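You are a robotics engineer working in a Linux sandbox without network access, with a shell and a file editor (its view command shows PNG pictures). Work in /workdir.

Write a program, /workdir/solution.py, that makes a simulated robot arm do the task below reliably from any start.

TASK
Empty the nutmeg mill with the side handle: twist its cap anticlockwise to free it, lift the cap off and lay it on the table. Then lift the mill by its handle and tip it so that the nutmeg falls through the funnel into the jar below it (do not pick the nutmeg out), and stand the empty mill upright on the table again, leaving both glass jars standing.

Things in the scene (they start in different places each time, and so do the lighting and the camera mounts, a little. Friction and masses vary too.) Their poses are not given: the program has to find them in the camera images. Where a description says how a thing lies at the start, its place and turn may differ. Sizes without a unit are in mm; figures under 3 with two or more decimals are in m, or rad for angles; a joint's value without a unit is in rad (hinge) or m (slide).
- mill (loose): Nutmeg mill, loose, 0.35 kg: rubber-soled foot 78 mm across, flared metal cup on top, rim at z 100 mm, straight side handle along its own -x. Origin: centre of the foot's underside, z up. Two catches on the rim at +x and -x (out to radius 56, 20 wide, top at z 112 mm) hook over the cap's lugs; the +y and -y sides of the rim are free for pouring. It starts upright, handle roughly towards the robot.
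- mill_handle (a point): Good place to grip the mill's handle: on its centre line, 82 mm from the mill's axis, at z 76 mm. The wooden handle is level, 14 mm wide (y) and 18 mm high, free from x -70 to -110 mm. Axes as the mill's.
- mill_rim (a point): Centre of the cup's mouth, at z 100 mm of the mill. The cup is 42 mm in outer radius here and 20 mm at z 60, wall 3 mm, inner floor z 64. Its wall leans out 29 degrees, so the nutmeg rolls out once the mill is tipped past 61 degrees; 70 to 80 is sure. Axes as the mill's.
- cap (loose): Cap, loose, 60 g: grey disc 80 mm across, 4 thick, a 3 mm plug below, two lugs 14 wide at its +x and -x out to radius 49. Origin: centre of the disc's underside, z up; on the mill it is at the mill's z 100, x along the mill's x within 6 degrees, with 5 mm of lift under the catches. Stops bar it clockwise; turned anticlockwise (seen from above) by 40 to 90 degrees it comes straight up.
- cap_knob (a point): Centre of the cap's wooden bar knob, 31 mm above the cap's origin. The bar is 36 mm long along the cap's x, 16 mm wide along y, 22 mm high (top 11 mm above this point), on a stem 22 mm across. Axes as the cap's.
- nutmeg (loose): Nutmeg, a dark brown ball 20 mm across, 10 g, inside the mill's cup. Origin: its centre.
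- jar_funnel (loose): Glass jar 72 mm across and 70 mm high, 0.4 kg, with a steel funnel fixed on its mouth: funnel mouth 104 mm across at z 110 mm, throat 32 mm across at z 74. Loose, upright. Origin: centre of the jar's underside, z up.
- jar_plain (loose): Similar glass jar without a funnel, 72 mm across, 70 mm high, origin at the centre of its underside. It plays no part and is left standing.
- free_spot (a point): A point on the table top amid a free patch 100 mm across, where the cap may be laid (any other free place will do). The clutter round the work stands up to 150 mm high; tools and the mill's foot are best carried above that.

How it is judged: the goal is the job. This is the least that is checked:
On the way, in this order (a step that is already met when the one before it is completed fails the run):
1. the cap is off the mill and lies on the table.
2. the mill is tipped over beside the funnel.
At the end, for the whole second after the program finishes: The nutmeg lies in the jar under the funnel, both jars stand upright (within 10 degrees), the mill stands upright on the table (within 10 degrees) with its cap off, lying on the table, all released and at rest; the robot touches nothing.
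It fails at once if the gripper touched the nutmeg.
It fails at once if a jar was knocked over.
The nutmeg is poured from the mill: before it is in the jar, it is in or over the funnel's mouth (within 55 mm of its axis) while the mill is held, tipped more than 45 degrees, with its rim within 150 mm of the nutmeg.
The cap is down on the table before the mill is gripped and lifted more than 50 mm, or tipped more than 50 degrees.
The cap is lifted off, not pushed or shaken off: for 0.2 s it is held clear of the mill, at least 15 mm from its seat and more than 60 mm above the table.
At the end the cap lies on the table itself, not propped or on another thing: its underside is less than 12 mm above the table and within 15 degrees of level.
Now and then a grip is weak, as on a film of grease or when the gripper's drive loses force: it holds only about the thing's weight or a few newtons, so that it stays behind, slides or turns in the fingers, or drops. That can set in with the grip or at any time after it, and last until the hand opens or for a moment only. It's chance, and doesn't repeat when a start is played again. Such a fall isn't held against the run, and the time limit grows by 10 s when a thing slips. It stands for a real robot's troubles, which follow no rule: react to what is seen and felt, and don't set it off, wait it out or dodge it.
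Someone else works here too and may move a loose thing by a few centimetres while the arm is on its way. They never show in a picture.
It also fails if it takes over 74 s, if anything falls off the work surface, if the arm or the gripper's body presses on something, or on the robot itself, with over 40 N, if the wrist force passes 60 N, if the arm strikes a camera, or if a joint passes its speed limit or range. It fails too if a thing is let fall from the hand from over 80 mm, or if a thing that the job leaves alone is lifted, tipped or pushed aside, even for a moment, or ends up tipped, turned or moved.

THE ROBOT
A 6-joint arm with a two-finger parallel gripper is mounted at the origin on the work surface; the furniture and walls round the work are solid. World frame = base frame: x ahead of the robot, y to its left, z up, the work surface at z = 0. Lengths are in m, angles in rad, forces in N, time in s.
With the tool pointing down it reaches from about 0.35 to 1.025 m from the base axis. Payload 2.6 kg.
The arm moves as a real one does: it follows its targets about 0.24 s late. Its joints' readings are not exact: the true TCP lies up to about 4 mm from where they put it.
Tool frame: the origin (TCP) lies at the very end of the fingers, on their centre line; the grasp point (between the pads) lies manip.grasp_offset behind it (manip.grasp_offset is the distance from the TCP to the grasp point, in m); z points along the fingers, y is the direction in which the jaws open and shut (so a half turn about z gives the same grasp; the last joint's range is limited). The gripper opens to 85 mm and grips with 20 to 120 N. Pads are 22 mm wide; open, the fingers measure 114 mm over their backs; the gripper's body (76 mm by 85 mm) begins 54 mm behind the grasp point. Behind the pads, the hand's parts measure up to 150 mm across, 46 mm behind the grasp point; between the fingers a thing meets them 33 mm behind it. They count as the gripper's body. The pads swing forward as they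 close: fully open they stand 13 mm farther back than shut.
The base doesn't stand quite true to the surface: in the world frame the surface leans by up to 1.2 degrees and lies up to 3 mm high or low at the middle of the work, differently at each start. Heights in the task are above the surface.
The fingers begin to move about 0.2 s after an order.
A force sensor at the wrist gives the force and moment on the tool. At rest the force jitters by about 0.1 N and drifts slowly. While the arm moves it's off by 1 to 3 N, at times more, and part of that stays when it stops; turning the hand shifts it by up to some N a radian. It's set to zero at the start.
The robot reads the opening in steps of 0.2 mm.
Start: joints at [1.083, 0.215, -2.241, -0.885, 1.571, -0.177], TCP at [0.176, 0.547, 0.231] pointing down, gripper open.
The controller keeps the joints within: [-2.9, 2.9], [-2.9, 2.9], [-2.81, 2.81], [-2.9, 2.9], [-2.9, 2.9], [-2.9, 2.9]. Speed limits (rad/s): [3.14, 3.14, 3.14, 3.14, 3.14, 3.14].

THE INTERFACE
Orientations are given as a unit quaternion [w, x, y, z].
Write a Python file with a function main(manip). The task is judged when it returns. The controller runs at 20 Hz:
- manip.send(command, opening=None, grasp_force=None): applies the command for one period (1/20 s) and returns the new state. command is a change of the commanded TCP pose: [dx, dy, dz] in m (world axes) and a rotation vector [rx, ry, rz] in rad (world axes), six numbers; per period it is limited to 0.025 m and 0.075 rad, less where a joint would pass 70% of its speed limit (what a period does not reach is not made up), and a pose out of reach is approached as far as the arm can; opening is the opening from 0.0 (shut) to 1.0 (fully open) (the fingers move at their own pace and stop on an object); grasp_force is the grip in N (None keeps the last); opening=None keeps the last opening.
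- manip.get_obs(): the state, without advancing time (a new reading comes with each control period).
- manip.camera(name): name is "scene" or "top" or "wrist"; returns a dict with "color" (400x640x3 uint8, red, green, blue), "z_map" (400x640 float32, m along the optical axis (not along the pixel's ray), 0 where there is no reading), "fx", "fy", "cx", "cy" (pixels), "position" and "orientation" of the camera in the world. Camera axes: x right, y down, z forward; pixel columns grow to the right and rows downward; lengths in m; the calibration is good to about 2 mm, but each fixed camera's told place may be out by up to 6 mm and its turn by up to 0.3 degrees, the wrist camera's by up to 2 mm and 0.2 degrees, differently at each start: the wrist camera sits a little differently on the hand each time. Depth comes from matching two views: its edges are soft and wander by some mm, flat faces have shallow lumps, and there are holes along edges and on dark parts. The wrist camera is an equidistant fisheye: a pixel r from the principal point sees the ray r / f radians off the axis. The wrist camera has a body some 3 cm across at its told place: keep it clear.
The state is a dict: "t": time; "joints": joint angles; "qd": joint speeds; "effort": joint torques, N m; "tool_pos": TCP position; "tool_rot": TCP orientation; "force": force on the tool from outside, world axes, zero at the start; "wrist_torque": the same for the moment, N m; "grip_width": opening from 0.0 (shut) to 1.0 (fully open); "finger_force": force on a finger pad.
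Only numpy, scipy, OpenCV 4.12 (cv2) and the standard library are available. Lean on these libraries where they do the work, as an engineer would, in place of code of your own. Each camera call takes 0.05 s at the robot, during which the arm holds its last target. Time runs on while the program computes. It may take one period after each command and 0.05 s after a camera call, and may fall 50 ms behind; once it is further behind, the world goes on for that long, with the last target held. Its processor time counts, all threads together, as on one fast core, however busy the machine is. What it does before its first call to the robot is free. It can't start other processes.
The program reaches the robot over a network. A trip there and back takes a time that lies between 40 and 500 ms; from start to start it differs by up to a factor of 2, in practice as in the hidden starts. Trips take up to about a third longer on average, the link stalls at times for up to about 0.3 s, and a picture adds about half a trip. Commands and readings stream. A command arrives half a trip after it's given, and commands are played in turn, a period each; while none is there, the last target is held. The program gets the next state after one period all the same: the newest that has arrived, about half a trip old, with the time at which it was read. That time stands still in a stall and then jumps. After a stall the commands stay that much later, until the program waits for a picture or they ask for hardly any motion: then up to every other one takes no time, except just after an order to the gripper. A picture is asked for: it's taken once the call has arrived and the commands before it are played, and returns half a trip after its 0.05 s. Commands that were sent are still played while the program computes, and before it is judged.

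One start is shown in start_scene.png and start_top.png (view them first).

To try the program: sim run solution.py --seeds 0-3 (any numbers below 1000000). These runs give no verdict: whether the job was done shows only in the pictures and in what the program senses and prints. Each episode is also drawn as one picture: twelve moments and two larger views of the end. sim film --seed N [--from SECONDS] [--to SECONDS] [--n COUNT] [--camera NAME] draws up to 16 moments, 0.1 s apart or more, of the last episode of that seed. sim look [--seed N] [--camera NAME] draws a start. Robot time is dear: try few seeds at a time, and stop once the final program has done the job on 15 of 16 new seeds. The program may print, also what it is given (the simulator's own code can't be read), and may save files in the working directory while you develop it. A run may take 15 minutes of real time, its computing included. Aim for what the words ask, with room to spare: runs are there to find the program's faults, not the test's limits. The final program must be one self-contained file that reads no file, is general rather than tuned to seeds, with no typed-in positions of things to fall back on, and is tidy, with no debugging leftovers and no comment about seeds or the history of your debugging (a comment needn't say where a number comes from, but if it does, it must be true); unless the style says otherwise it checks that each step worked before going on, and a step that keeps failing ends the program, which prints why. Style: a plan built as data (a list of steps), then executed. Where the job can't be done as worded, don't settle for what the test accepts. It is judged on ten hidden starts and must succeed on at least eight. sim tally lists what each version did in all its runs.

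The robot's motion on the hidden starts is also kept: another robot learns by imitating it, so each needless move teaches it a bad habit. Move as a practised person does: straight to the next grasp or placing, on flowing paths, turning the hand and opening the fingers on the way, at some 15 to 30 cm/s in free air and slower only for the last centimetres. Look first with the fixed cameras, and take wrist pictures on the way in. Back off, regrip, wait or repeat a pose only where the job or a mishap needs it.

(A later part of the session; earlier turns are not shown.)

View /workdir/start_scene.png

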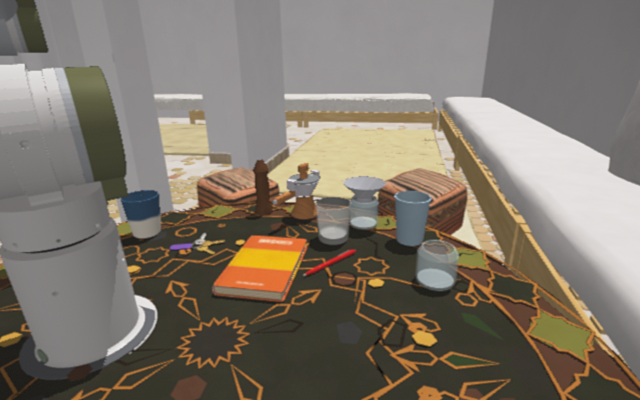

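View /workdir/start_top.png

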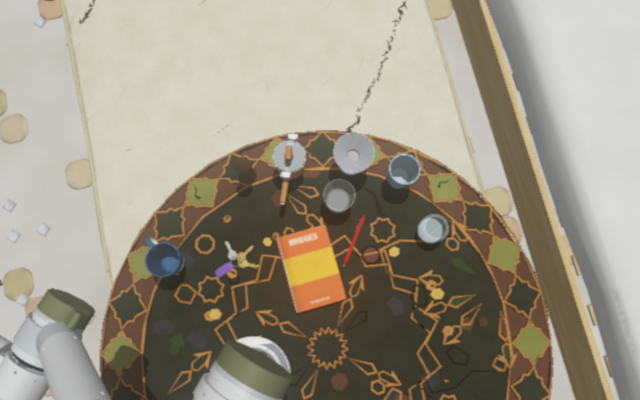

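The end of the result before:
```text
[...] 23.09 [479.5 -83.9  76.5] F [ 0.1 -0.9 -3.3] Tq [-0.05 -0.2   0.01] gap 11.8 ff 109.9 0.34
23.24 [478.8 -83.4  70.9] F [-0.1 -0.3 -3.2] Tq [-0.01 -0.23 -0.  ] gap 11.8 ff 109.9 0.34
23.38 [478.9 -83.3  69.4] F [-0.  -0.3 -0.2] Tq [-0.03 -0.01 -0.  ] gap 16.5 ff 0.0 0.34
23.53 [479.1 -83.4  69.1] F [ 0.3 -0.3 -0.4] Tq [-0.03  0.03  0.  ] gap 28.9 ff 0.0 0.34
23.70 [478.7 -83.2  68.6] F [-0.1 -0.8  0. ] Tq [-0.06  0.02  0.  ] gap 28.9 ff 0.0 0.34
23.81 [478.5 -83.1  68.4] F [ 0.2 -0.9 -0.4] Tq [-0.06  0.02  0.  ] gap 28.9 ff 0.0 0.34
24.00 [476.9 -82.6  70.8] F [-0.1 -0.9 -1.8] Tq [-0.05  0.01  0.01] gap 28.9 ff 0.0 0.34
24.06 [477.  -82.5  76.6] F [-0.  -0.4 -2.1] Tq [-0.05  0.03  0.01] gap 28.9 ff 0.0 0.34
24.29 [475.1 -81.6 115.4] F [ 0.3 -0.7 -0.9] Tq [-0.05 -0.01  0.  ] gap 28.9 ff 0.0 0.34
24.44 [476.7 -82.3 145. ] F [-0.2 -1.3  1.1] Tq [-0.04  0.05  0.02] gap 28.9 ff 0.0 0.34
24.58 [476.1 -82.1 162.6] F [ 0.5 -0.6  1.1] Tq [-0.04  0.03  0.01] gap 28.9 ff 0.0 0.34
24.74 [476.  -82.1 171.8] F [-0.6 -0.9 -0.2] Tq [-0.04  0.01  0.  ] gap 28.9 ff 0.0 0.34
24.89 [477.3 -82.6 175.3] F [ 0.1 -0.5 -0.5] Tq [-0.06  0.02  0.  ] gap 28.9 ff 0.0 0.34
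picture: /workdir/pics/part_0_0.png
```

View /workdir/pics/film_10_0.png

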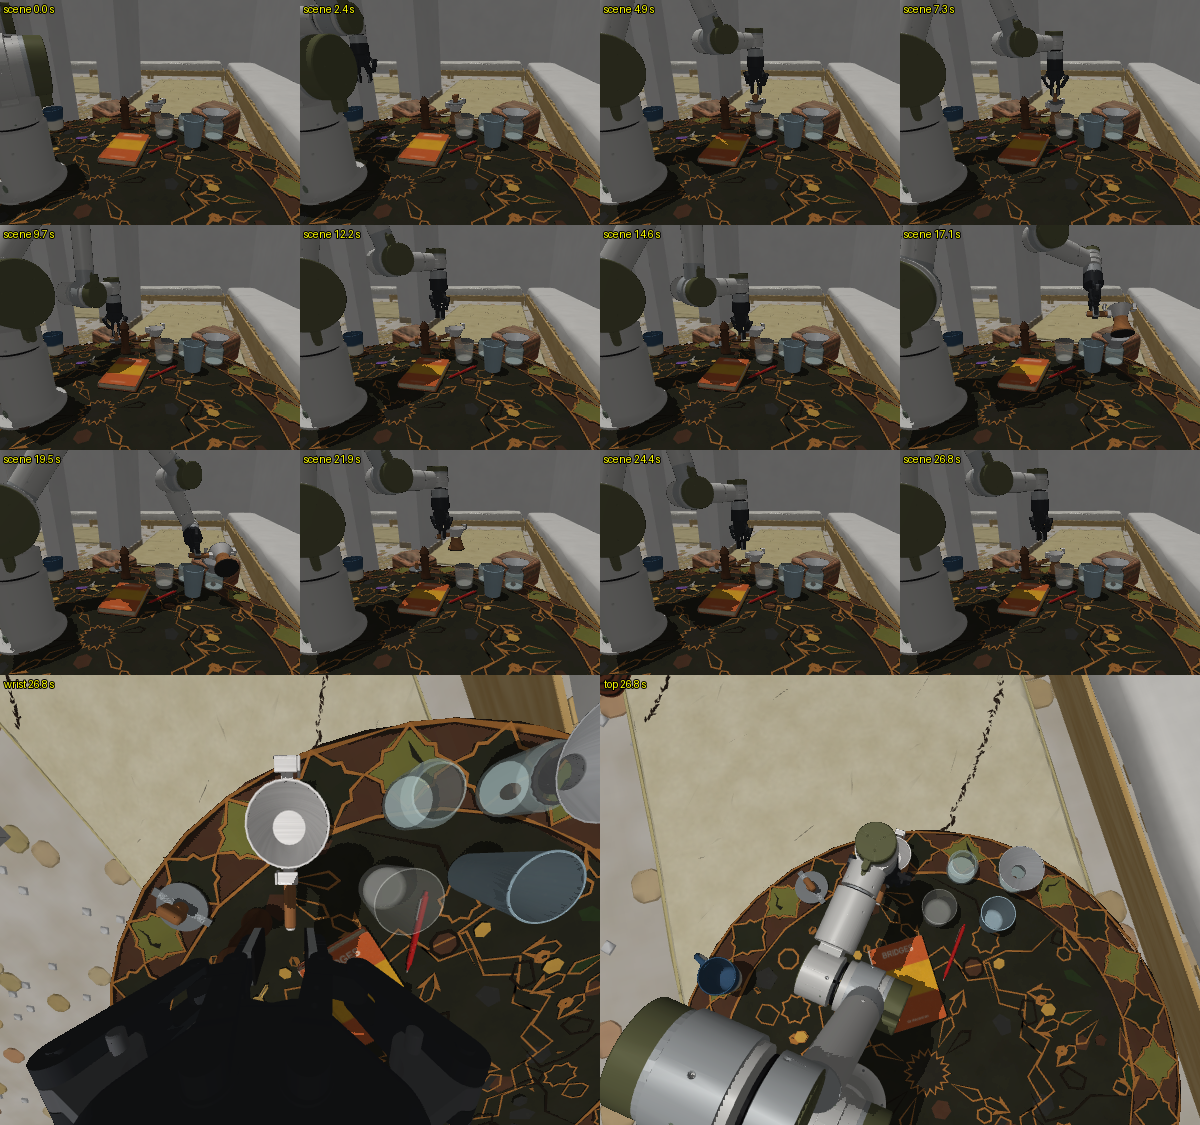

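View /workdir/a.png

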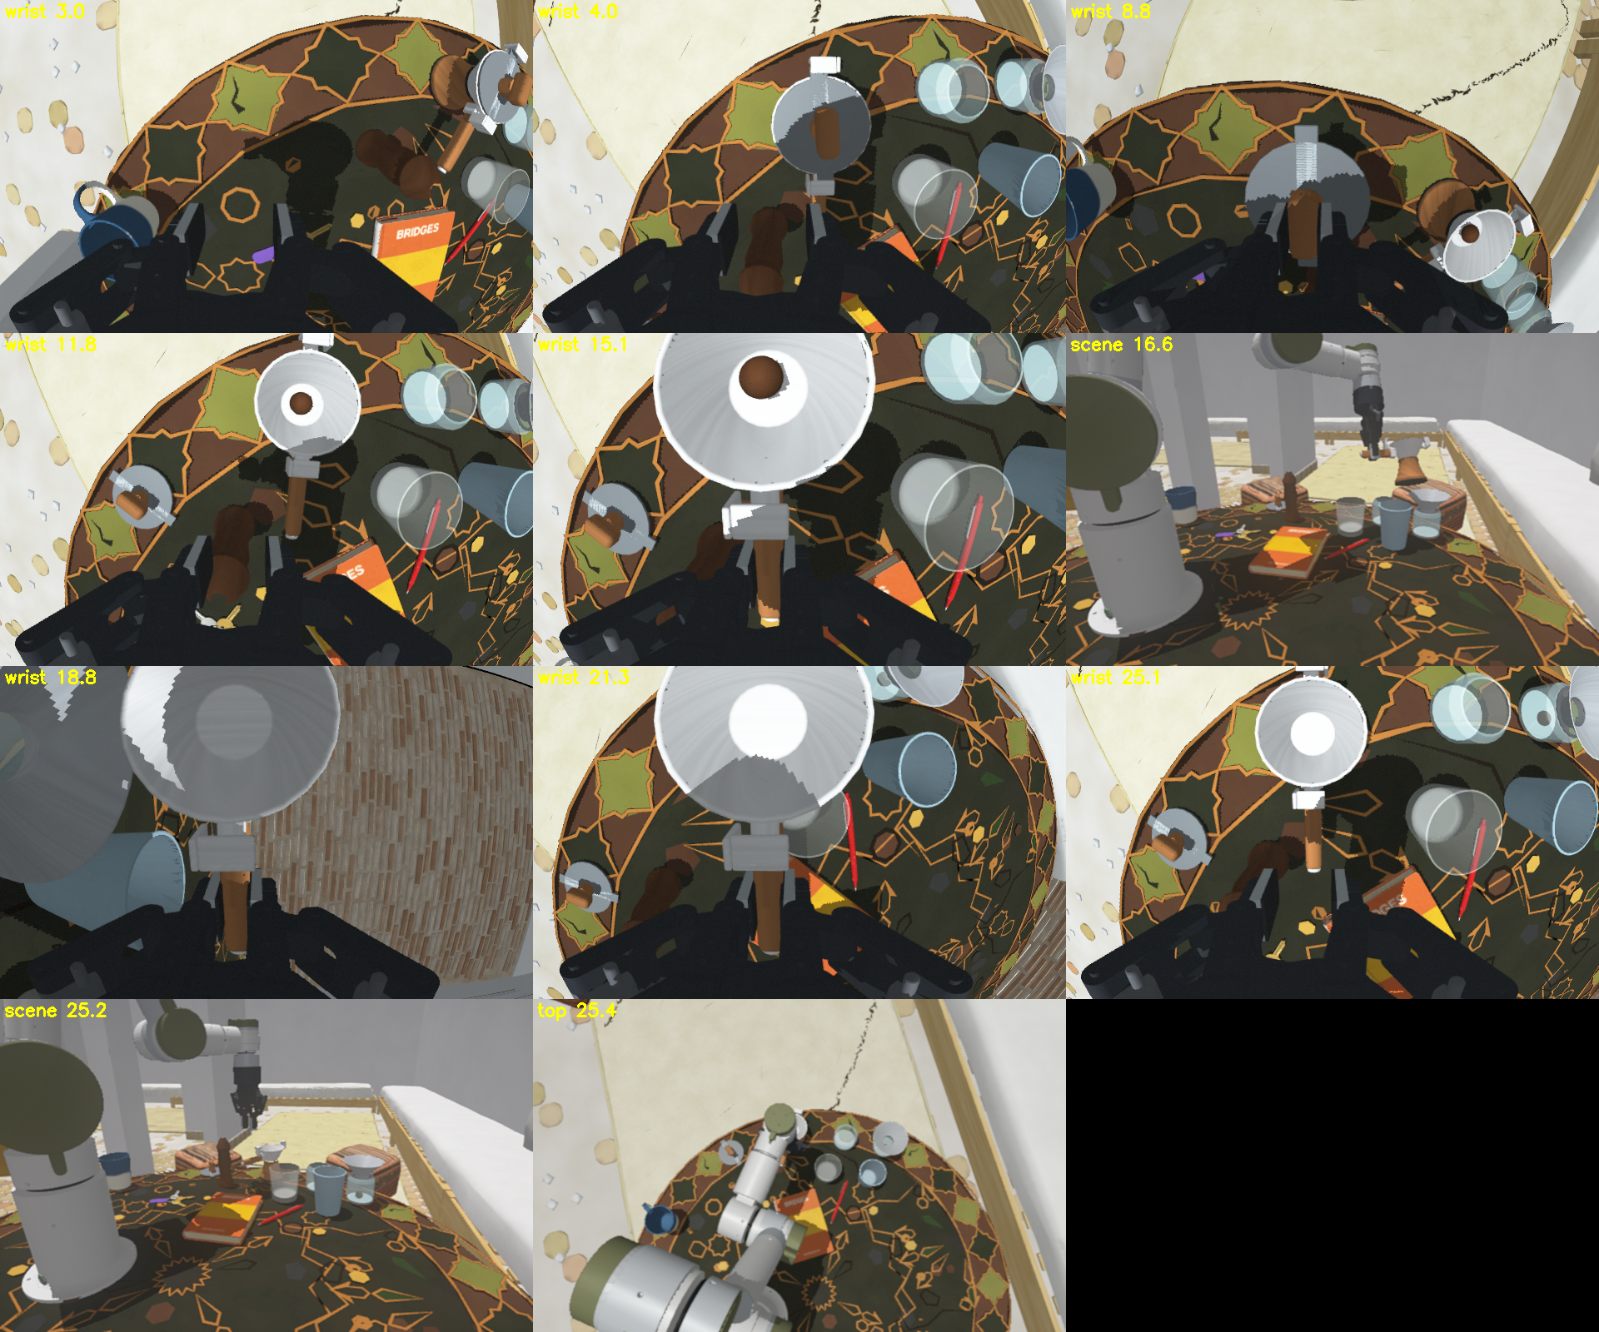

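```bash
cd /workdir; cp solution.py v1.py; python3 - <<'E'
s=open('solution.py').read()
def rep(a,b):
    global s
    assert s.count(a)==1,a
    s=s.replace(a,b)
def between(a,b,new):
    global s
    i=s.index(a);j=s.index(b,i) if b else len(s)
    s=s[:i]+new+s[j:]
between('CAPPED_RINGS =','CUP_RINGS =','''CAP_RINGS = ((-0.010, 0.018, 0.020, 0.038, 0.55), (0.024, 0.056, 0.0, 0.012, 0.45),
             (0.026, 0.070, 0.028, 0.040, -0.6))
''')
rep('SEAT_Z, KNOB_TOP, KNOB_WIDTH, PLUG = 0.100, 0.042, 0.016, 0.003\nHANDLE_TOP, HANDLE_WIDTH = 0.085, 0.014\nLIP_RADIUS = 0.041',
 'SEAT_Z, DISC_TOP, KNOB_TOP, KNOB_WIDTH, PLUG = 0.100, 0.004, 0.042, 0.016, 0.003\nHANDLE_Z, HANDLE_TOP, HANDLE_WIDTH, CATCH_TOP = 0.076, 0.085, 0.014, 0.112\nLIP_RADIUS, FOOT_RADIUS, MILL_WEIGHT = 0.041, 0.039, 3.4')
rep('STROKE = 0.085\n','STROKE, SENSOR_TO_PADS = 0.085, 0.17\n')
rep('CAP_FORCE, HANDLE_FORCE = 25.0, 110.0','LIGHT_GRIP, FIRM_GRIP = 20.0, 110.0')
rep('FOOT_HEIGHT = 0.135 ','FOOT_HEIGHT = 0.140 ')
rep('BUMP_FORCE = 9.0\nATTEMPTS = 3','BUMP_FORCE = 8.0\nATTEMPTS = 4')
between('class StepFailed','# -----','''class StepFailed(Exception):
    """A step did not do what it should."""


class Hopeless(Exception):
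    """Something went wrong that the robot cannot put right."""


''')
between('    def bump_watch','    def close','''    def lower(self, pose, slow_from):
        """Come down to `pose`, slowly at the end; False if the tool met something first."""
        rest = self.load

        def feel():
            if np.linalg.norm(self.load - rest) > BUMP_FORCE:
                raise StepFailed
        try:
            if self.goal[2] > pose[2] + slow_from:
                self.move([raised(pose, slow_from)], NEAR, watch=feel)
            self.move([pose], SLOW, watch=feel)
            self.arrive(0.007, feel)
        except StepFailed:
            self.halt()
            return False
        return True

''')
rep('''    def tick(self''','''    @property
    def nose_moment(self):
        """The moment about the jaws' axis that pulls the camera's side of the hand down."""
        return -from_quat(self.state["tool_rot"]).apply(self.state["wrist_torque"], inverse=True)[1]

    def tick(self''')
rep('abs(wrap(error[3:])).max() < 15 * within','abs(wrap(error[3:])).max() < 10 * within')
rep('def standing(self, mask):','def standing(self, mask, lowest=0.015):')
rep('(self.image[..., 2] > 0.015) & (self.image[..., 2] < 0.175)','(self.image[..., 2] > lowest) & (self.image[..., 2] < 0.175)')
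between('def find_knob','def cup_surface','''def find_catches(points, xy, near_yaw):
    """The yaw of the mill at `xy`, from the catches on its rim; None if they do not show."""
    offset = points[:, :2] - xy
    reach = np.linalg.norm(offset, axis=1)
    offset = offset[(reach > 0.046) & (reach < 0.058) & (abs(points[:, 2] - CATCH_TOP - 0.003) < 0.004)]
    if len(offset) < 15:
        return None
    return near_yaw + np.median(wrap(2 * (np.arctan2(offset[:, 1], offset[:, 0]) - near_yaw))) / 2


def fit_disc(points, centre):
    """The height at `centre` and the normal of the top of the cap's disc; None if it is not there."""
    offset = points - centre
    reach = np.linalg.norm(offset[:, :2], axis=1)
    offset = offset[(reach > 0.020) & (reach < 0.036) & (abs(offset[:, 2]) < 0.022)]
    if len(offset) < 80:
        return None
    design = np.c_[offset[:, :2], np.ones(len(offset))]
    fit = least_squares(lambda c: design @ c - offset[:, 2], [0, 0, np.median(offset[:, 2])],
                        jac=lambda c: design, loss="soft_l1", f_scale=0.001, max_nfev=15)
    if (abs(fit.fun) < 0.002).mean() < 0.6:
        return None
    normal = np.r_[-fit.x[:2], 1]
    return centre[2] + fit.x[2], normal / np.linalg.norm(normal)


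def find_cap(points, near, within, heights):
    """The pose of a cap lying knob up at about one of `heights`, its yaw closest to `near`'s; or None."""
    matches = [(*match_rings(points - [0, 0, z], CAP_RINGS, near[:2], within), z) for z in heights]
    for xy, score, z in sorted(matches, key=lambda match: -match[1])[:3]:
        top = fit_disc(points, np.r_[xy, z + DISC_TOP]) if score > 0.45 else None
        if top is None:
            continue
        lean = Rotation.align_vectors(top[1], [0, 0, 1])[0]
        local = lean.apply(points - np.r_[xy, top[0]], inverse=True)
        bar = local[(np.hypot(local[:, 0], local[:, 1]) < 0.04) & (abs(local[:, 2] - KNOB_TOP + DISC_TOP) < 0.004), :2]
        if len(bar) < 30:
            continue
        bar = bar[np.linalg.norm(bar - np.median(bar, axis=0), axis=1) < 0.023]
        axes = np.linalg.eigh(np.cov(bar.T))[1]
        low, high = np.percentile(bar @ axes, [2, 98], axis=0)
        if 0.008 < high[0] - low[0] < 0.022 and 0.024 < high[1] - low[1] < 0.042:
            yaw = near[3] + wrap(2 * (np.arctan2(axes[1, 1], axes[0, 1]) - near[3])) / 2
            origin = np.r_[xy, top[0]] + lean.apply(np.r_[axes @ (low + high) / 2, -DISC_TOP])
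            angles = (lean * Rotation.from_euler("z", yaw)).as_euler("ZXY")
            return np.r_[origin, angles[0], angles[1:] * (np.hypot(*angles[1:]) > np.radians(3))]
    return None


''')
rep('[0.112]),\n                      block(np.arange(-0.110','[CATCH_TOP]),\n                      block(np.arange(-0.110')
between('    pinch = in_tool','    start = min','''    swung = [pivoted(grip, pitch) for pitch in grip[2] + np.radians(np.arange(-85, 31, 5))]
''')
rep('def ring(','''def pivoted(grip, pitch):
    """The grip after the mill's handle has turned between the pads until the tool leans by `pitch` in it."""
    pinch = np.array([in_thing(grip, np.array([0, 0, -0.017]))[0], 0, HANDLE_Z])
    return np.r_[(pinch - in_thing([0, 0, pitch], in_tool(grip, pinch)))[::2], pitch]


def ring(''')
rep('CUP_SHAPE = np','FUNNEL_SHAPE = np.vstack([ring(FUNNEL.radius, FUNNEL.high, 80), ring(0.036, 0.094, 60)])\nCUP_SHAPE = np')
between('class Job:',None,'''class Job:
    """The steps of the job, and what has been learnt about the scene so far."""

    def __init__(self, manip):
        self.arm = Arm(manip)
        self.camera_origin = self.camera_axes = None    # the wrist camera in the tool frame
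        self.clutter = None
        self.datum = None                               # height of the mill's foot over the table as seen
        self.mill_xy = self.mill_yaw = None             # where the mill stands, or last stood
        self.cap = self.cap_place = None                # the cap's pose; the tool's that lays it down
        self.funnel = self.scene_error = None           # its axis; the scene camera's error about it
        self.held = self.grip = None                    # held is None, on_cap or on_mill
        self.hand_pitch = self.empty_moment = None      # as they were when the handle was gripped
        self.tipping, self.poured = None, False

    # ------------------------------------------------------------------------ looking

    def survey(self):
        arm = self.arm
        top, scene, wrist = View(arm, "top"), View(arm, "scene"), arm.manip.camera("wrist")
        to_tool = from_quat(arm.state["tool_rot"]).inv()
        self.camera_origin = to_tool.apply(wrist["position"] - arm.state["tool_pos"]).astype(np.float32)
        self.camera_axes = (to_tool * from_quat(wrist["orientation"])).as_matrix().astype(np.float32)
        points = top.standing(top.valid)
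        self.mill_xy, score = match_rings(points - [0, 0, SEAT_Z], CAP_RINGS, points[:, :2].mean(0), 0.45)
        self.funnel = find_funnel(points)
        if score < 0.6 or self.funnel is None:
            raise StepFailed("the top camera does not show the mill and the funnel")
        yaw = find_handle(points, self.mill_xy, 0.04)
        self.mill_yaw = np.arctan2(self.mill_xy[1], self.mill_xy[0]) if yaw is None else yaw
        self.cap = np.r_[self.mill_xy, SEAT_Z, self.mill_yaw, 0, 0]
        self.clutter = Clutter(top, scene)
        aside = find_funnel(scene.standing(scene.sharp), self.funnel, least=0.35)
        self.scene_error = np.zeros(2) if aside is None else aside - self.funnel
        slope = (top.plane + scene.plane) / 2
        arm.set_lean(Rotation.from_rotvec([slope[1], -slope[0], 0]))
        print("DBG survey", self.mill_xy, self.mill_yaw, score, self.funnel)

    def look(self):
        """Take a wrist picture, and bring the clutter and the funnel up to date from it."""
        view = View(self.arm, "wrist")
        tool = view.local @ self.camera_axes.T + self.camera_origin
        border = np.ones((7, 7), np.uint8)
        hand = view.valid & (abs(tool[..., 0]) < 0.024) & (abs(tool[..., 1]) < 0.085) & (tool[..., 2] < 0.003)
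        clear = view.sharp & (cv2.dilate(hand.astype(np.uint8), border) == 0)
        all_points, near_hand = view.standing(clear, 0.0055), tool[clear].astype(float)
        if self.held:
            held = self.held(in_thing(self.grip, tool.reshape(-1, 3))).reshape(hand.shape)
            clear &= cv2.dilate(held.astype(np.uint8), border) == 0
        self.clutter.update(view, clear)
        funnel = find_funnel(view.standing(clear), self.funnel, least=0.65)
        if funnel is not None:
            if np.linalg.norm(funnel - self.funnel) < 0.016:
                self.scene_error += self.funnel - funnel
            else:
                print("DBG funnel moved", funnel - self.funnel, self.arm.state["t"])
            self.funnel = funnel
        return Sight(view, all_points, near_hand)

    def take_level(self, sight, xy):
        """Take the table's height at `xy` from this picture."""
        self.arm.level = sight.view.table_z(xy) + self.datum

    # ------------------------------------------------------------------------ gripping

    def hover(self, pose, shape):
        """Travel to over `pose` and begin to come down, to where a picture shows what is under the hand."""
        pose = pose.copy()
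        pose[2] = max(pose[2], self.clutter.safe_height(pose, shape, POUR_ROOM)[0])
        self.arm.move(self.clutter.route(self.arm.goal, raised(pose, 0.035), shape), FAST)
        self.arm.move([pose], NEAR)

    def take(self, pose, approach, force, width):
        """Come straight down from `approach` over something `width` wide, and shut the fingers on it."""
        arm = self.arm
        if np.linalg.norm((arm.goal - pose)[:2]) > 0.015:
            arm.move([np.r_[pose[:2], arm.goal[2], pose[3:]]], NEAR)
        arm.move([raised(pose, approach)], NEAR)
        if not arm.lower(pose, 0.012):
            raise StepFailed("the fingers met something on the way down")
        self.empty_moment = arm.nose_moment
        if abs(arm.close(force) - width) > 0.005:
            raise StepFailed(f"the fingers shut to {1000 * arm.gap:.0f} mm, not {1000 * width:.0f}")
        if arm.state["finger_force"] < 0.4 * force:
            arm.wait(0.3, until=lambda: arm.state["finger_force"] > 0.4 * force)
            if arm.state["finger_force"] < 0.4 * force:
                raise StepFailed("the grip is weak")

    def let_go(self, opening, rise):
        self.arm.release(opening)
        self.held = None
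        self.arm.move([raised(self.arm.goal, rise)], CARRY)

    # ------------------------------------------------------------------------ the cap

    def cap_seated(self):
        return np.linalg.norm(self.cap[:3] - np.r_[self.mill_xy, SEAT_Z]) < 0.012 and not self.cap[4:].any()

    def cap_laid(self):
        flat = distance_to(self.clutter.flat_things)[cells(self.cap)]
        return self.cap[2] < PLUG + 0.004 and not self.cap[4:].any() and flat > 0.04

    def on_knob(self):
        """The tool's pose for gripping the cap where it lies."""
        return np.r_[place(self.cap, np.array([[0, 0, -CAP_GRIP[1]]]))[0, 0], self.cap[3:]]

    def locate_cap(self, sight, within, heights):
        """Update the cap's pose from a picture; False if it does not show."""
        cap = find_cap(sight.points, self.cap, within, np.add(heights, self.datum or 0))
        if cap is None:
            return False
        if self.datum is None:
            self.datum = cap[2] - SEAT_Z
        seated = self.cap_seated() and abs(cap[2] - self.datum - SEAT_Z) < 0.003 and not cap[4:].any()
        print("DBG cap", raised(cap, -self.datum).round(4), "moved", (cap - self.cap)[:2].round(4), round(self.datum, 4))
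        self.cap = raised(cap, -self.datum)
        if seated:
            self.mill_xy = cap[:2]
            yaw = find_handle(sight.points, cap[:2], HANDLE_Z)
            yaw = find_catches(sight.points, cap[:2], self.mill_yaw) if yaw is None else yaw
            self.mill_yaw = self.mill_yaw if yaw is None else yaw
        return True

    def reach_over_knob(self):
        arm, hand = self.arm, hand_shape(CAP_OPENING)
        arm.opening = CAP_OPENING
        if np.linalg.norm((self.cap - arm.goal)[:2]) > 0.3:
            arm.move(self.clutter.route(arm.goal, raised(self.on_knob(), 0.09), hand)[1:-9], FAST)
            self.locate_cap(self.look(), 0.075, [self.cap[2]])
        self.hover(raised(self.on_knob(), 0.05), hand)

    def grip_knob(self):
        sight = self.look()
        if not self.locate_cap(sight, 0.075, [self.cap[2]]):
            raise StepFailed("the cap does not show under the hand")
        self.take_level(sight, self.cap[:2])
        self.take(self.on_knob(), 0.032, LIGHT_GRIP, KNOB_WIDTH)
        self.grip, self.held = CAP_GRIP, on_cap

    def watch_cap(self):
        if abs(self.arm.gap - KNOB_WIDTH) > 0.006:
            self.arm.halt()
            raise StepFailed("the knob slipped in the fingers")

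    def twist_cap(self):
        arm = self.arm
        if not self.cap_seated():
            return
        for _ in range(2):
            self.cap[3] = self.mill_yaw + TWIST
            arm.move([np.r_[arm.goal[:3], self.cap[3], 0, 0]], SLOW, watch=self.watch_cap)
            yaw = find_catches(self.look().points, self.mill_xy, self.mill_yaw)
            print("DBG catches", yaw, self.mill_yaw)
            self.mill_yaw = self.mill_yaw if yaw is None else yaw
            if abs(self.cap[3] - self.mill_yaw - TWIST) < np.radians(16):
                arm.arrive(0.015, self.watch_cap)
                if arm.gap > KNOB_WIDTH + 0.003:
                    raise StepFailed("the knob did not turn with the fingers")
                return
        raise StepFailed("the mill turns with its cap")

    def choose_cap_place(self):
        """The nearest bare patch that the cap can be laid on without passing over much."""
        clutter = self.clutter
        bare = np.minimum(distance_to(clutter.flat_things | (clutter.heights > 0)), clutter.to_edge)
        tall = distance_to(clutter.heights > 0.04)
        unseen = cv2.blur(1 - clutter.inspected.astype(np.float32), (21, 21))
        free = np.nonzero((bare > 0.052) & (tall > 0.07) & (np.indices(GRID_SHAPE).sum(0) % 2 == 0))
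        spots = centres(*free)
        way = np.linspace(self.cap[:2], spots, 12)[4:]
        cost = (np.linalg.norm(spots - self.cap[:2], axis=1) + 0.4 * unseen[free]
                + 0.3 * np.exp(-(tall[cells(way)] / 0.04) ** 2).mean(0)
                + 8 * np.maximum(0.068 - bare[free], 0) + 4 * np.maximum(0.095 - tall[free], 0))
        poses = np.c_[spots, np.tile([PLUG + CAP_GRIP[1], self.arm.goal[3], 0, 0], (len(spots), 1))]
        order = np.argsort(cost)[:1500]
        order = order[inverse_kinematics(poses[order])[1]] if len(order) else order
        if not len(order):
            raise Hopeless("there is no free patch for the cap")
        return poses[order[0]]

    def lift_cap(self):
        arm = self.arm
        arm.move([raised(arm.goal, 0.010)], SLOW, watch=self.watch_cap)
        self.clutter.remove(on_cap, self.cap[:2], self.cap[2] + 0.04 * self.cap_seated(), 0)
        arm.move([raised(arm.goal, 0.02)], NEAR, watch=self.watch_cap)
        self.cap_place = self.choose_cap_place()
        arm.move([raised(arm.goal, 0.025)], NEAR, watch=self.watch_cap)

    def carry_cap(self):
        arm, shape = self.arm, np.vstack([hand_shape(0.2), in_tool(CAP_GRIP, CAP_SHAPE)])
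        route = self.clutter.route(arm.goal, raised(self.cap_place, 0.08), shape)
        arm.move([*route, raised(self.cap_place, 0.05)], CARRY, watch=self.watch_cap)

    def lay_cap(self):
        arm, sight = self.arm, self.look()
        top = fit_disc(in_thing(CAP_GRIP, sight.near_hand), np.array([0, 0, DISC_TOP - 0.004]))
        if top is None:
            raise StepFailed("the cap is not in the hand")
        self.take_level(sight, self.cap_place[:2])
        if distance_to(self.clutter.heights > 0.02)[cells(self.cap_place)] < 0.055:
            self.cap_place = self.choose_cap_place()
            self.carry_cap()
        pose = raised(self.cap_place, DISC_TOP - top[0])
        print("DBG cap in hand", top)
        if top[1][2] < np.cos(np.radians(4)):
            pose[5] = -np.arctan2(top[1][0], top[1][2])
        arm.lower(pose, 0.014)
        arm.wait(0.05, self.watch_cap)
        self.cap = np.r_[pose[:2], PLUG, pose[3], 0, 0]
        self.let_go(HANDLE_OPENING, 0.09)
        if not (self.locate_cap(self.look(), 0.03, [PLUG]) and self.cap_laid()):
            raise StepFailed("the cap does not lie flat on the table")

    def recover_cap(self):
        """Let go, find where the cap has got to, and say how to go on."""
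        arm = self.arm
        last = arm.pose
        self.let_go(CAP_OPENING, max(0.23 - last[2], 0))
        views = [arm.goal, np.r_[(last[:2] + self.cap[:2]) / 2, 0.30, self.mill_yaw, 0, 0]]
        for pose in views:
            arm.move([pose], CARRY)
            arm.arrive(0.01)
            if self.locate_cap(self.look(), 0.30, np.arange(PLUG, 0.125, 0.012)):
                return "reach over the handle" if self.cap_laid() else "reach over the knob"
        raise Hopeless("the cap is nowhere to be seen with its knob up")

    # ------------------------------------------------------------------------ the mill

    def choose_grip(self):
        """The grip on the handle that keeps the hand clear of the mill's neighbours."""
        options = np.array(list(product((-0.086, -0.097), (0.059, 0.066), np.radians([0, -8, 8, -16, 16, -24]))))
        grips = np.array([pivoted([x, z, 0], pitch) for x, z, pitch in options])
        hand, turn = hand_shape(HANDLE_OPENING), Rotation.from_euler("z", -self.mill_yaw)
        poses = np.array([holding(grip, self.mill_xy, 0, self.mill_yaw) for grip in grips])
        room = self.clutter.clearance(poses, hand, lambda tops: on_mill(turn.apply(tops - np.r_[self.mill_xy, 0])))
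        to_cup = np.array([cKDTree(in_tool(grip, CUP_SHAPE)).query(hand)[0].min() for grip in grips])
        cost = (100 * np.maximum(0.014 - room, 0) + 100 * np.maximum(0.010 - to_cup, 0)
                + abs(options - options[0]) @ [10, 20, 1] + 10 * ~inverse_kinematics(poses)[1])
        print("DBG grip", grips[cost.argmin()].round(3), room[cost.argmin()].round(4), room[0].round(4), cost.min().round(2))
        return grips[cost.argmin()]

    def locate_mill(self, sight, within=0.075):
        """Update the place of the open mill from a picture; False if it does not show standing."""
        xy, score = match_rings(sight.points, CUP_RINGS, self.mill_xy, within)
        if score < 0.6:
            return False
        xy = fit_cone(sight.points, CUP, xy)
        yaw = find_handle(sight.points, xy, HANDLE_Z)
        yaw = find_catches(sight.points, xy, self.mill_yaw) if yaw is None else yaw
        if yaw is None:
            return False
        print("DBG mill", xy.round(4), round(yaw, 3), "moved", (xy - self.mill_xy).round(4), round(yaw - self.mill_yaw, 3), score)
        self.mill_xy, self.mill_yaw = xy, yaw
        return True

    def reach_over_handle(self):
        self.arm.opening = HANDLE_OPENING
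        self.hover(holding([-0.086, 0.16, 0], self.mill_xy, 0, self.mill_yaw), hand_shape(HANDLE_OPENING))

    def grip_handle(self):
        sight = self.look()
        if not self.locate_mill(sight):
            raise StepFailed("the open mill does not show under the hand")
        self.take_level(sight, self.mill_xy)
        grip = self.choose_grip()
        self.take(holding(grip, self.mill_xy, 0, self.mill_yaw), 0.06, FIRM_GRIP, HANDLE_WIDTH)
        self.grip, self.held, self.hand_pitch = grip, on_mill, grip[2]
        self.clutter.remove(on_mill, self.mill_xy, 0, self.mill_yaw)

    def carried_shape(self):
        return np.vstack([hand_shape(0.17), in_tool(self.grip, MILL_SHAPE)])

    def swing(self):
        """How far the mill has turned nose down in the fingers."""
        return self.hand_pitch - self.grip[2]

    def inspect_mill(self):
        """Measure how the mill sits in the hand; returns the picture, with `near_hand` in the mill's frame."""
        sight = self.look()
        grip = find_mill_in_hand(sight.near_hand, self.grip) if self.arm.gap > HANDLE_WIDTH / 2 else None
        print("DBG in hand", self.grip.round(4), None if grip is None else grip.round(4), round(self.arm.state["t"], 2))
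        if grip is None:
            raise StepFailed("the mill is not in the hand as it should be")
        if (abs(grip - self.grip) > [0.004, 0.004, np.radians(2.5)]).any():
            self.grip = grip
            self.clutter.remove_held = None
        return sight._replace(near_hand=in_thing(grip, sight.near_hand))

    def check_mill(self):
        """Fail unless the mill is still held level; returns whether the nutmeg is in it."""
        sight = self.inspect_mill()
        if abs(self.swing()) > MOST_SWING:
            raise StepFailed("the mill has turned in the fingers")
        return nutmeg_in_cup(sight.near_hand)

    def mill_watch(self):
        """A watch on the grip: the gap, the pad force, and the moment of the mill's weight."""
        arm, moments = self.arm, deque(maxlen=5)

        def watch():
            pose = arm.pose
            if abs(arm.gap - HANDLE_WIDTH) > 0.006 or arm.state["finger_force"] < 0.2 * FIRM_GRIP:
                arm.halt()
                raise StepFailed("the grip on the handle gave way")
            if pose[2] > self.grip[1] + 0.004 and abs(pose[4]) < np.radians(30):
                hanging = self.empty_moment - MILL_WEIGHT * SENSOR_TO_PADS * np.sin(pose[5])
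                moments.append(arm.nose_moment / np.cos(pose[4]) - hanging)
            if len(moments) == moments.maxlen and np.mean(moments) < 0.08:
                print("DBG moment low", np.round(moments, 2))
                moments.clear()
                self.check_mill()
        return watch

    def lift_mill(self):
        arm, watch = self.arm, self.mill_watch()
        start = arm.goal
        arm.move([raised(start, 0.01)], SLOW, watch=watch)
        arm.move([raised(start, 0.045)], 0.08, watch=watch)
        arm.move([raised(start, FOOT_HEIGHT - 0.015)], CARRY, watch=watch)
        if not self.check_mill():
            raise StepFailed("the nutmeg is not in the mill")

    def plan_tipping(self):
        """Poses that tip the mill over the funnel, from the side that lets its lip come lowest."""
        tips = np.r_[np.linspace(CARRY_TIP, SPILL_TIP, 4), np.linspace(SPILL_TIP, POUR_TIP, 3)[1:]]
        bearing, shape, options = np.arctan2(self.funnel[1], self.funnel[0]), self.carried_shape(), []
        for side, turn in product((1, -1), np.radians(np.arange(-10, 111, 12))):
            poses = self.lip_at_funnel(bearing + side * turn, side * tips)
            heights = np.maximum(self.clutter.safe_height(poses, shape, POUR_ROOM) - poses[:, 2],
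                                 FUNNEL.high + POUR_ROOM)
            heights[0] = max(heights[0], FOOT_HEIGHT - place(poses[0], shape)[..., 2].min())
            heights = np.maximum.accumulate(heights[::-1])[::-1]
            heights[:4] = arch(heights[:4])
            poses[:, 2] += heights
            joints, reachable = inverse_kinematics(np.vstack([self.arm.goal, poses]))
            if reachable[1:].all():
                options.append((12 * heights[3:].mean() + 0.25 * abs(np.diff(joints, axis=0)).max(1).sum(), poses, heights))
        if not options:
            raise Hopeless("the arm cannot tip the mill over the funnel")
        best = min(options, key=lambda option: option[0])
        print("DBG pour", best[1][-1].round(3), best[2].round(3))
        return best[1]

    def lip_at_funnel(self, yaw, rolls):
        """The tool's poses that put the lip of the tipped mill at z = 0, a throw short of the funnel's axis."""
        side = np.sign(rolls[0])
        aim = self.funnel - THROW * side * np.array([np.sin(yaw), -np.cos(yaw)])
        lips = Rotation.from_euler("ZX", [[yaw, roll] for roll in rolls]).apply([0, -side * LIP_RADIUS, CUP.high])
        return np.array([holding(self.grip, aim - lip[:2], -lip[2], yaw, roll) for lip, roll in zip(lips, rolls)])

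    def carry_to_funnel(self):
        arm = self.arm
        start = holding(self.grip, self.mill_xy, FOOT_HEIGHT, self.mill_yaw)
        for _ in range(ATTEMPTS):
            self.tipping = self.plan_tipping()
            route = self.clutter.route(start, self.tipping[0], self.carried_shape())
            arm.move(route, CARRY, turn_rate=0.8, watch=self.mill_watch())
            scene = View(arm, "scene")
            aside = find_funnel(scene.standing(scene.sharp), self.funnel, least=0.4)
            print("DBG aside", None if aside is None else (aside - self.scene_error - self.funnel).round(4))
            if aside is None or np.linalg.norm(aside - self.scene_error - self.funnel) < 0.012:
                return
            self.funnel, start = aside - self.scene_error, arm.goal
            self.clutter.add(FUNNEL_SHAPE + np.r_[self.funnel, 0])
        raise StepFailed("the funnel does not stay in one place")

    def pour(self):
        arm, watch = self.arm, self.mill_watch()
        arm.move(self.tipping, NEAR, turn_rate=0.6, watch=watch)
        arm.wait(0.6, watch)
        for further in np.radians([0, 8, 8]):
            if further:
                pose = self.lip_at_funnel(arm.goal[3], [arm.goal[4] + further * np.sign(arm.goal[4])])[0]
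                pose[2] = max(arm.goal[2], self.clutter.safe_height(pose, self.carried_shape(), POUR_ROOM)[0])
                arm.move([pose], NEAR, turn_rate=0.6, watch=watch)
                arm.wait(0.8, watch)
            if not nutmeg_in_cup(self.inspect_mill().near_hand):
                self.poured = True
                return
        raise StepFailed("the nutmeg stays in the mill")

    def upright(self, xy):
        """The tool's pose with the mill standing at `xy`, turned back in the fingers if it has swung far."""
        grip = self.grip if abs(self.swing()) < MOST_SWING else pivoted(self.grip, self.hand_pitch)
        return holding(grip, xy, 0, self.mill_yaw), grip

    def choose_mill_place(self):
        """Where the mill stood, or close by if there is no longer room there."""
        clutter, (home, grip) = self.clutter, self.upright(self.mill_xy)
        shape = np.vstack([hand_shape(HANDLE_OPENING), in_tool(grip, MILL_SHAPE)])
        room = clutter.clearance(home, shape)[0]
        print("DBG home room", room)
        if room > 0.010:
            return self.mill_xy
        shifts = np.array(list(product(np.arange(-4, 5) * 0.012, repeat=2)))
        poses, spots = home + np.pad(shifts, ((0, 0), (0, 4))), self.mill_xy + shifts
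        footing = np.minimum(clutter.to_edge, distance_to(clutter.flat_things))[cells(spots)]
        cost = (np.linalg.norm(shifts, axis=1) + 10 * np.maximum(0.014 - clutter.clearance(poses, shape), 0)
                + 5 * np.maximum(FOOT_RADIUS + 0.006 - footing, 0) * shifts.any(1) + ~inverse_kinematics(poses)[1])
        print("DBG shift", shifts[cost.argmin()], cost.min())
        return spots[cost.argmin()]

    def carry_back(self):
        arm, watch = self.arm, self.mill_watch()
        arm.move(self.tipping[-2::-1], CARRY, turn_rate=0.9, watch=watch)
        over = raised(self.upright(self.mill_xy)[0], FOOT_HEIGHT)
        arm.move(self.clutter.route(arm.goal, over, self.carried_shape()), CARRY, turn_rate=0.9, watch=watch)
        arm.move([raised(over, -0.02)], NEAR, watch=watch)

    def stand_mill(self):
        arm = self.arm
        self.take_level(self.inspect_mill(), self.mill_xy)
        self.mill_xy = self.choose_mill_place()
        down, grip = self.upright(self.mill_xy)
        if abs(self.swing()) < MOST_SWING:
            arm.move([raised(down, min(arm.goal[2] - down[2], 0.1))], NEAR)
            arm.move([raised(down, min(arm.goal[2] - down[2], 0.05))], CARRY)
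            arm.lower(down, 0.015)
        else:
            # The low edge of the foot goes on the table, and the mill is rocked upright about it.
            edge = np.array([np.sign(self.swing()) * FOOT_RADIUS, 0, 0])
            pivot = place(down, in_tool(grip, edge)[None])[0, 0]
            rocking = [np.r_[pivot - attitude(down).apply(in_tool(pivoted(self.grip, pitch), edge)), down[3:]]
                       for pitch in np.linspace(self.grip[2], grip[2], 10)]
            arm.move([np.r_[rocking[0][:2], max(arm.goal[2], rocking[0][2]), down[3:]]], NEAR)
            arm.lower(rocking[0], 0.02)
            arm.force = LIGHT_GRIP
            arm.move(rocking, 0.07)
            arm.arrive(0.004)
        self.let_go(HANDLE_OPENING, 0.11)

    def confirm(self):
        self.arm.arrive(0.02)
        if not self.locate_mill(self.look()):
            raise Hopeless("the mill does not stand upright")
        self.arm.arrive(0.003)

    def recover_mill(self):
        """Stand the mill down if it is still in the hand, find it again, and say how to go on."""
        arm = self.arm
        try:
            if self.held:
                self.inspect_mill()
                over = raised(self.upright(self.mill_xy)[0], FOOT_HEIGHT + 0.05)
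                if np.linalg.norm((arm.goal - over)[:2]) > 0.02 or abs(arm.goal[4]) > 0.1:
                    arm.move(self.clutter.route(raised(arm.goal, 0.05), over, self.carried_shape()), CARRY, turn_rate=0.7)
                arm.arrive(0.004)
                self.stand_mill()
        except StepFailed:
            self.held = None
        self.let_go(HANDLE_OPENING, max(0.21 - arm.goal[2], 0))
        arm.arrive(0.01)
        sight = self.look()
        if not self.locate_mill(sight, 0.3):
            arm.move([np.r_[(arm.goal[:2] + self.mill_xy) / 2, 0.30, self.mill_yaw, 0, 0]], CARRY)
            arm.arrive(0.01)
            sight = self.look()
            if not self.locate_mill(sight, 0.3):
                raise Hopeless("the mill does not stand anywhere in sight")
        if self.poured:
            return "confirm"
        return "reach over the handle"


# Each step: its name, what it does, and what puts things right if it fails (None: just try again).
Step = namedtuple("Step", "name run recover")
PLAN = [
    Step("survey", Job.survey, None),
    Step("reach over the knob", Job.reach_over_knob, Job.recover_cap),
    Step("grip the knob", Job.grip_knob, Job.recover_cap),
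    Step("twist the cap", Job.twist_cap, Job.recover_cap),
    Step("lift the cap", Job.lift_cap, Job.recover_cap),
    Step("carry the cap", Job.carry_cap, Job.recover_cap),
    Step("lay the cap down", Job.lay_cap, Job.recover_cap),
    Step("reach over the handle", Job.reach_over_handle, Job.recover_mill),
    Step("grip the handle", Job.grip_handle, Job.recover_mill),
    Step("lift the mill", Job.lift_mill, Job.recover_mill),
    Step("carry it to the funnel", Job.carry_to_funnel, Job.recover_mill),
    Step("pour", Job.pour, Job.recover_mill),
    Step("carry it back", Job.carry_back, Job.recover_mill),
    Step("stand it down", Job.stand_mill, Job.recover_mill),
    Step("confirm", Job.confirm, None),
]


def main(manip):
    job, names = Job(manip), [step.name for step in PLAN]
    failures, index = dict.fromkeys(names, 0), 0
    try:
        while index < len(PLAN):
            step = PLAN[index]
            print(f"{job.arm.state['t']:5.1f} s  {step.name}")
            try:
                step.run(job)
                index += 1
            except StepFailed as failure:
                print(f"         failed: {failure}")
                failures[step.name] += 1
                if step.recover:
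                    index = names.index(step.recover(job))
                if failures[step.name] == ATTEMPTS:
                    raise Hopeless(f"'{step.name}' keeps failing: {failure}") from failure
        print("Done.")
    except Hopeless as reason:
        print(f"Stopped: {reason}.")
''')
rep('            self.clutter.remove_held = None\n','')
rep('BUMP_FORCE =','MOST_SWING = np.radians(8)                           # of the mill in the fingers\nBUMP_FORCE =')
rep('class Job:','''# A wrist picture: its points over the table, and those not on the hand in the tool frame.
Sight = namedtuple("Sight", "view points near_hand")


class Job:''')
rep('''        height = cv2.medianBlur(np.ascontiguousarray(view.image[..., 2]), 3)
        low = (abs(view.image[..., 2]) < 0.015) | ~view.valid''','''        height = cv2.medianBlur(np.ascontiguousarray(view.image[..., 2]), 3)
        low = (abs(view.image[..., 2]) < 0.008) | ~view.valid''')
rep('np.ones((7, 7), np.uint8)) > 0)\n        close &=','np.ones((9, 9), np.uint8)) > 0)\n        close &=')
open('solution.py','w').write(s)
E
cat > t4.py <<'E'
from t2 import *
for f in sorted(glob.glob('data/s_*')):
    d=pickle.load(open(f,'rb'));J=S.Job(M(d));t=time.time();J.survey();t=time.time()-t
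    top=S.View(J.arm,'top');P=top.standing(top.valid);P=P[np.linalg.norm(P[:,:2]-J.mill_xy,axis=1)>.06]
    print(t,S.match_rings(P-[0,0,.1],S.CAP_RINGS))
E
python3 t4.py; sh go.sh 1-4
```

```text
DBG survey [ 0.534 -0.046] -0.14654508735796246 0.8430573 [ 0.53314693 -0.27514367]
0.35152482986450195 (array([ 0.55 , -0.282]), np.float32(0.3609375))
DBG survey [ 0.534 -0.018] -0.0840653323272603 0.87890244 [ 0.55357042 -0.14616842]
0.20221972465515137 (array([ 0.558, -0.158]), np.float32(0.33392859))
DBG survey [ 0.562 -0.106] -0.4320402448790865 0.8405019 [ 0.52863416 -0.39682675]
0.19704151153564453 (array([ 0.438, -0.018]), np.float32(0.44764474))
DBG survey [0.51 0.03] -0.6112438473500855 0.7685115 [ 0.36655477 -0.39542573]
0.2061443328857422 (array([ 0.362, -0.398]), np.float32(0.41004467))
DBG survey [ 0.502 -0.058] -0.48892792321875744 0.840602 [ 0.46407243 -0.19205799]
0.20648598670959473 (array([0.438, 0.05 ]), np.float32(0.43870845))
DBG survey [ 0.522 -0.05 ] -0.47694134240126457 0.8945198 [ 0.50809615 -0.38094762]
0.28148841857910156 (array([ 0.506, -0.386]), np.float32(0.3977679))
DBG survey [0.518 0.01 ] -0.2291003057297303 0.9132775 [ 0.51559269 -0.44777007]
0.2858138084411621 (array([ 0.51 , -0.446]), np.float32(0.33638397))
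DBG survey [ 0.546 -0.078] -0.41506600948291295 0.9247692 [ 0.45865335 -0.2065324 ]
0.28894686698913574 (array([0.518, 0.03 ]), np.float32(0.39038643))
seed 1: stopped at 8.93 s: the force at the wrist passed 60 N (8.93 s, 0.08 s of it while the program computed)
  peaks (forces smoothed over 0.04 s; joint_speed as a share of its limit): {'wrist_N': 60.61, 'joint_speed': 0.35}
  printed:
      0.0 s  survey
    DBG survey [ 0.534 -0.018] -0.0840653323272603 0.87890244 [ 0.55357042 -0.14616842]
      0.3 s  reach over the knob
    DBG cap [ 0.5313 -0.0177  0.1    -0.0627  0.      0.    ] moved [-0.0027  0.0003] 0.0029
      3.4 s  grip the knob
    DBG cap [ 0.5339 -0.0205  0.1     0.0165  0.      0.    ] moved [ 0.0026 -0.0028] 0.0029
      5.0 s  twist the cap
    DBG catches -0.09173555800827948 -1.2878100175048028
    DBG catches -0.08267675716532796 -0.09173555800827948
      6.9 s  lift the cap
      7.4 s  carry the cap
      8.6 s  lay the cap down
seed 2: ran (33.69 s, 0.67 s of it while the program computed)
  peaks (forces smoothed over 0.04 s; joint_speed as a share of its limit): {'wrist_N': 7.06, 'joint_speed': 0.37}
  printed:
      0.0 s  survey
    DBG survey [0.51 0.03] -0.6112438473500855 0.7685115 [ 0.36655477 -0.39542573]
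      0.4 s  reach over the knob
    DBG cap [ 0.5031  0.0352  0.1    -0.556   0.      0.    ] moved [-0.0069  0.0052] 0.0025
      3.2 s  grip the knob
    DBG cap [ 0.5063  0.0331  0.1    -0.5398  0.      0.    ] moved [ 0.0032 -0.0022] 0.0025
             failed: the fingers shut to 22 mm, not 16
    DBG cap [ 0.5072  0.033   0.1    -0.5503  0.      0.    ] moved [ 0.001  -0.0001] 0.0025
      6.7 s  reach over the knob
      7.2 s  grip the knob
    DBG cap [ 0.5075  0.033   0.1    -0.5314  0.      0.    ] moved [0.0002 0.    ] 0.0025
      8.8 s  twist the cap
    DBG catches -0.5963340589099315 -0.5400730074687932
     10.3 s  lift the cap
     10.9 s  carry the cap
     12.0 s  lay the cap down
    DBG cap in hand (np.float64(0.0034931743051547035), array([-0.00324578,  0.00292477,  0.99999046]))
             failed: the cap does not lie flat on the table
    DBG cap [0.4072 0.1859 0.0031 0.5568 0.     0.    ] moved [ 0.0012 -0.0001] 0.0025
     15.9 s  reach over the handle
     17.5 s  grip the handle
    DBG mill [0.5053 0.0336] -0.523 moved [-0.0022  0.0005] 0.073 0.9893484
    DBG grip [-0.086  0.059  0.   ] 0.03 0.03 0.0
     19.8 s  lift the mill
    DBG in hand [-0.086  0.059  0.   ] [-0.0846  0.0604 -0.0025] 21.07
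     21.1 s  carry it to the funnel
    DBG pour [ 0.288 -0.316  0.157 -1.486 -1.396  0.   ] [0.218 0.186 0.155 0.124 0.124 0.124]
    DBG aside [0.0001 0.0025]
     23.3 s  pour
    DBG in hand [-0.086  0.059  0.   ] [-0.0848  0.0608 -0.0066] 25.35
     25.4 s  carry it back
     28.4 s  stand it down
    DBG in hand [-0.086  0.059  0.   ] [-0.0848  0.0609 -0.0116] 28.65
    DBG home room 0.03
     31.0 s  confirm
    DBG mill [0.5055 0.0343] -0.515 moved [0.0002 0.0008] 0.008 0.99649125
    Done.
    end 32.0
    data/r_218080334.pkl
seed 3: ran (30.3 s, 0.53 s of it while the program computed)
  peaks (forces smoothed over 0.04 s; joint_speed as a share of its limit): {'wrist_N': 6.89, 'joint_speed': 0.39}; upsets: ['jar_funnel was moved 25 mm at 4.0 s']
  printed:
      0.0 s  survey
    DBG survey [ 0.534 -0.046] -0.14654508735796246 0.8430573 [ 0.53314693 -0.27514367]
      0.2 s  reach over the knob
    DBG cap [ 0.5383 -0.0397  0.1    -0.1747  0.      0.    ] moved [0.0043 0.0063] 0.0023
      3.4 s  grip the knob
    DBG cap [ 0.5415 -0.0435  0.1    -0.0802  0.      0.    ] moved [ 0.0032 -0.0038] 0.0023
      5.1 s  twist the cap
    DBG catches -0.11162326021248559 1.2470713672748075
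    DBG catches -0.1335931499247054 -0.11162326021248559
      9.3 s  lift the cap
      9.8 s  carry the cap
     11.4 s  lay the cap down
    DBG cap in hand (np.float64(0.003851277355288132), array([-3.07444247e-03,  6.36100101e-04,  9.99995072e-01]))
             failed: the cap does not lie flat on the table
    DBG cap [0.4223 0.1613 0.0032 1.0095 0.     0.    ] moved [ 0.0003 -0.0007] 0.0023
     15.5 s  reach over the handle
     17.1 s  grip the handle
    DBG funnel moved [-0.01304884  0.02180862] 17.2333
    DBG mill [ 0.5407 -0.0437] -0.111 moved [-0.0008 -0.0002] 0.023 0.98577696
    DBG grip [-0.086  0.066  0.   ] 0.0151 0.0122 0.14
     19.1 s  lift the mill
    DBG in hand [-0.086  0.066  0.   ] [-0.0846  0.0677 -0.0058] 20.28
     20.3 s  carry it to the funnel
    DBG pour [ 0.471 -0.158  0.158 -0.413  1.396  0.   ] [0.218 0.186 0.155 0.124 0.124 0.124]
    DBG aside [ 0.0053 -0.0041]
     21.5 s  pour
    DBG in hand [-0.086  0.066  0.   ] [-0.0849  0.0684  0.0008] 23.5
     23.5 s  carry it back
     25.5 s  stand it down
    DBG in hand [-0.086  0.066  0.   ] [-0.0845  0.0676 -0.0188] 25.68
    DBG home room 0.0145800460173846
     27.9 s  confirm
    DBG mill [ 0.5406 -0.0444] -0.129 moved [-0.0001 -0.0007] -0.018 0.9858396
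    Done.
    end 28.6833
    data/r_218065666.pkl
seed 4: ran (27.3 s, 0.31 s of it while the program computed)
  peaks (forces smoothed over 0.04 s; joint_speed as a share of its limit): {'wrist_N': 9.41, 'joint_speed': 0.39}
  printed:
      0.0 s  survey
    DBG survey [ 0.502 -0.058] -0.48892792321875744 0.840602 [ 0.46407243 -0.19205799]
      0.2 s  reach over the knob
      3.4 s  grip the knob
    DBG cap [ 0.5099 -0.062   0.1    -0.4242  0.      0.    ] moved [ 0.0079 -0.004 ] 0.0019
      5.3 s  twist the cap
    DBG catches -0.4593372570561712 -0.4589490617079421
      6.8 s  lift the cap
      7.3 s  carry the cap
      9.0 s  lay the cap down
    DBG cap in hand (np.float64(0.0033150583854183457), array([-0.00572039, -0.00380001,  0.99997642]))
             failed: the cap does not lie flat on the table
    DBG cap [0.3749 0.163  0.0035 0.7288 0.     0.    ] moved [0.0009 0.001 ] 0.0019
     12.9 s  reach over the handle
     14.3 s  grip the handle
    DBG mill [ 0.509  -0.0613] -0.456 moved [-0.0009  0.0006] 0.003 1.0
    DBG grip [-0.089  0.066  0.279] 0.0148 0.0044 0.42
     16.3 s  lift the mill
    DBG in hand [-0.0888  0.0664  0.2793] [-0.0881  0.0697  0.2904] 17.54
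     17.5 s  carry it to the funnel
    DBG pour [ 0.367 -0.171  0.173 -0.842 -1.396  0.279] [0.218 0.191 0.165 0.138 0.138 0.138]
    DBG aside [ 0.0003 -0.0023]
     18.8 s  pour
    DBG in hand [-0.0888  0.0664  0.2793] [-0.0878  0.0688  0.2667] 20.73
     20.7 s  carry it back
     22.6 s  stand it down
    DBG in hand [-0.0888  0.0664  0.2793] [-0.0877  0.0688  0.2587] 22.72
    DBG home room 0.014543593595627168
     25.0 s  confirm
    DBG mill [ 0.5099 -0.0601] -0.448 moved [0.0009 0.0012] 0.009 0.8607143
    Done.
    end 25.7083
    data/r_218061235.pkl
seed 1 drawn, picture: /workdir/pics/film_14_1.png
seed 2 drawn, picture: /workdir/pics/film_14_2.png
seed 3 drawn, picture: /workdir/pics/film_14_3.png
seed 4 drawn, picture: /workdir/pics/film_14_4.png
4 run
```

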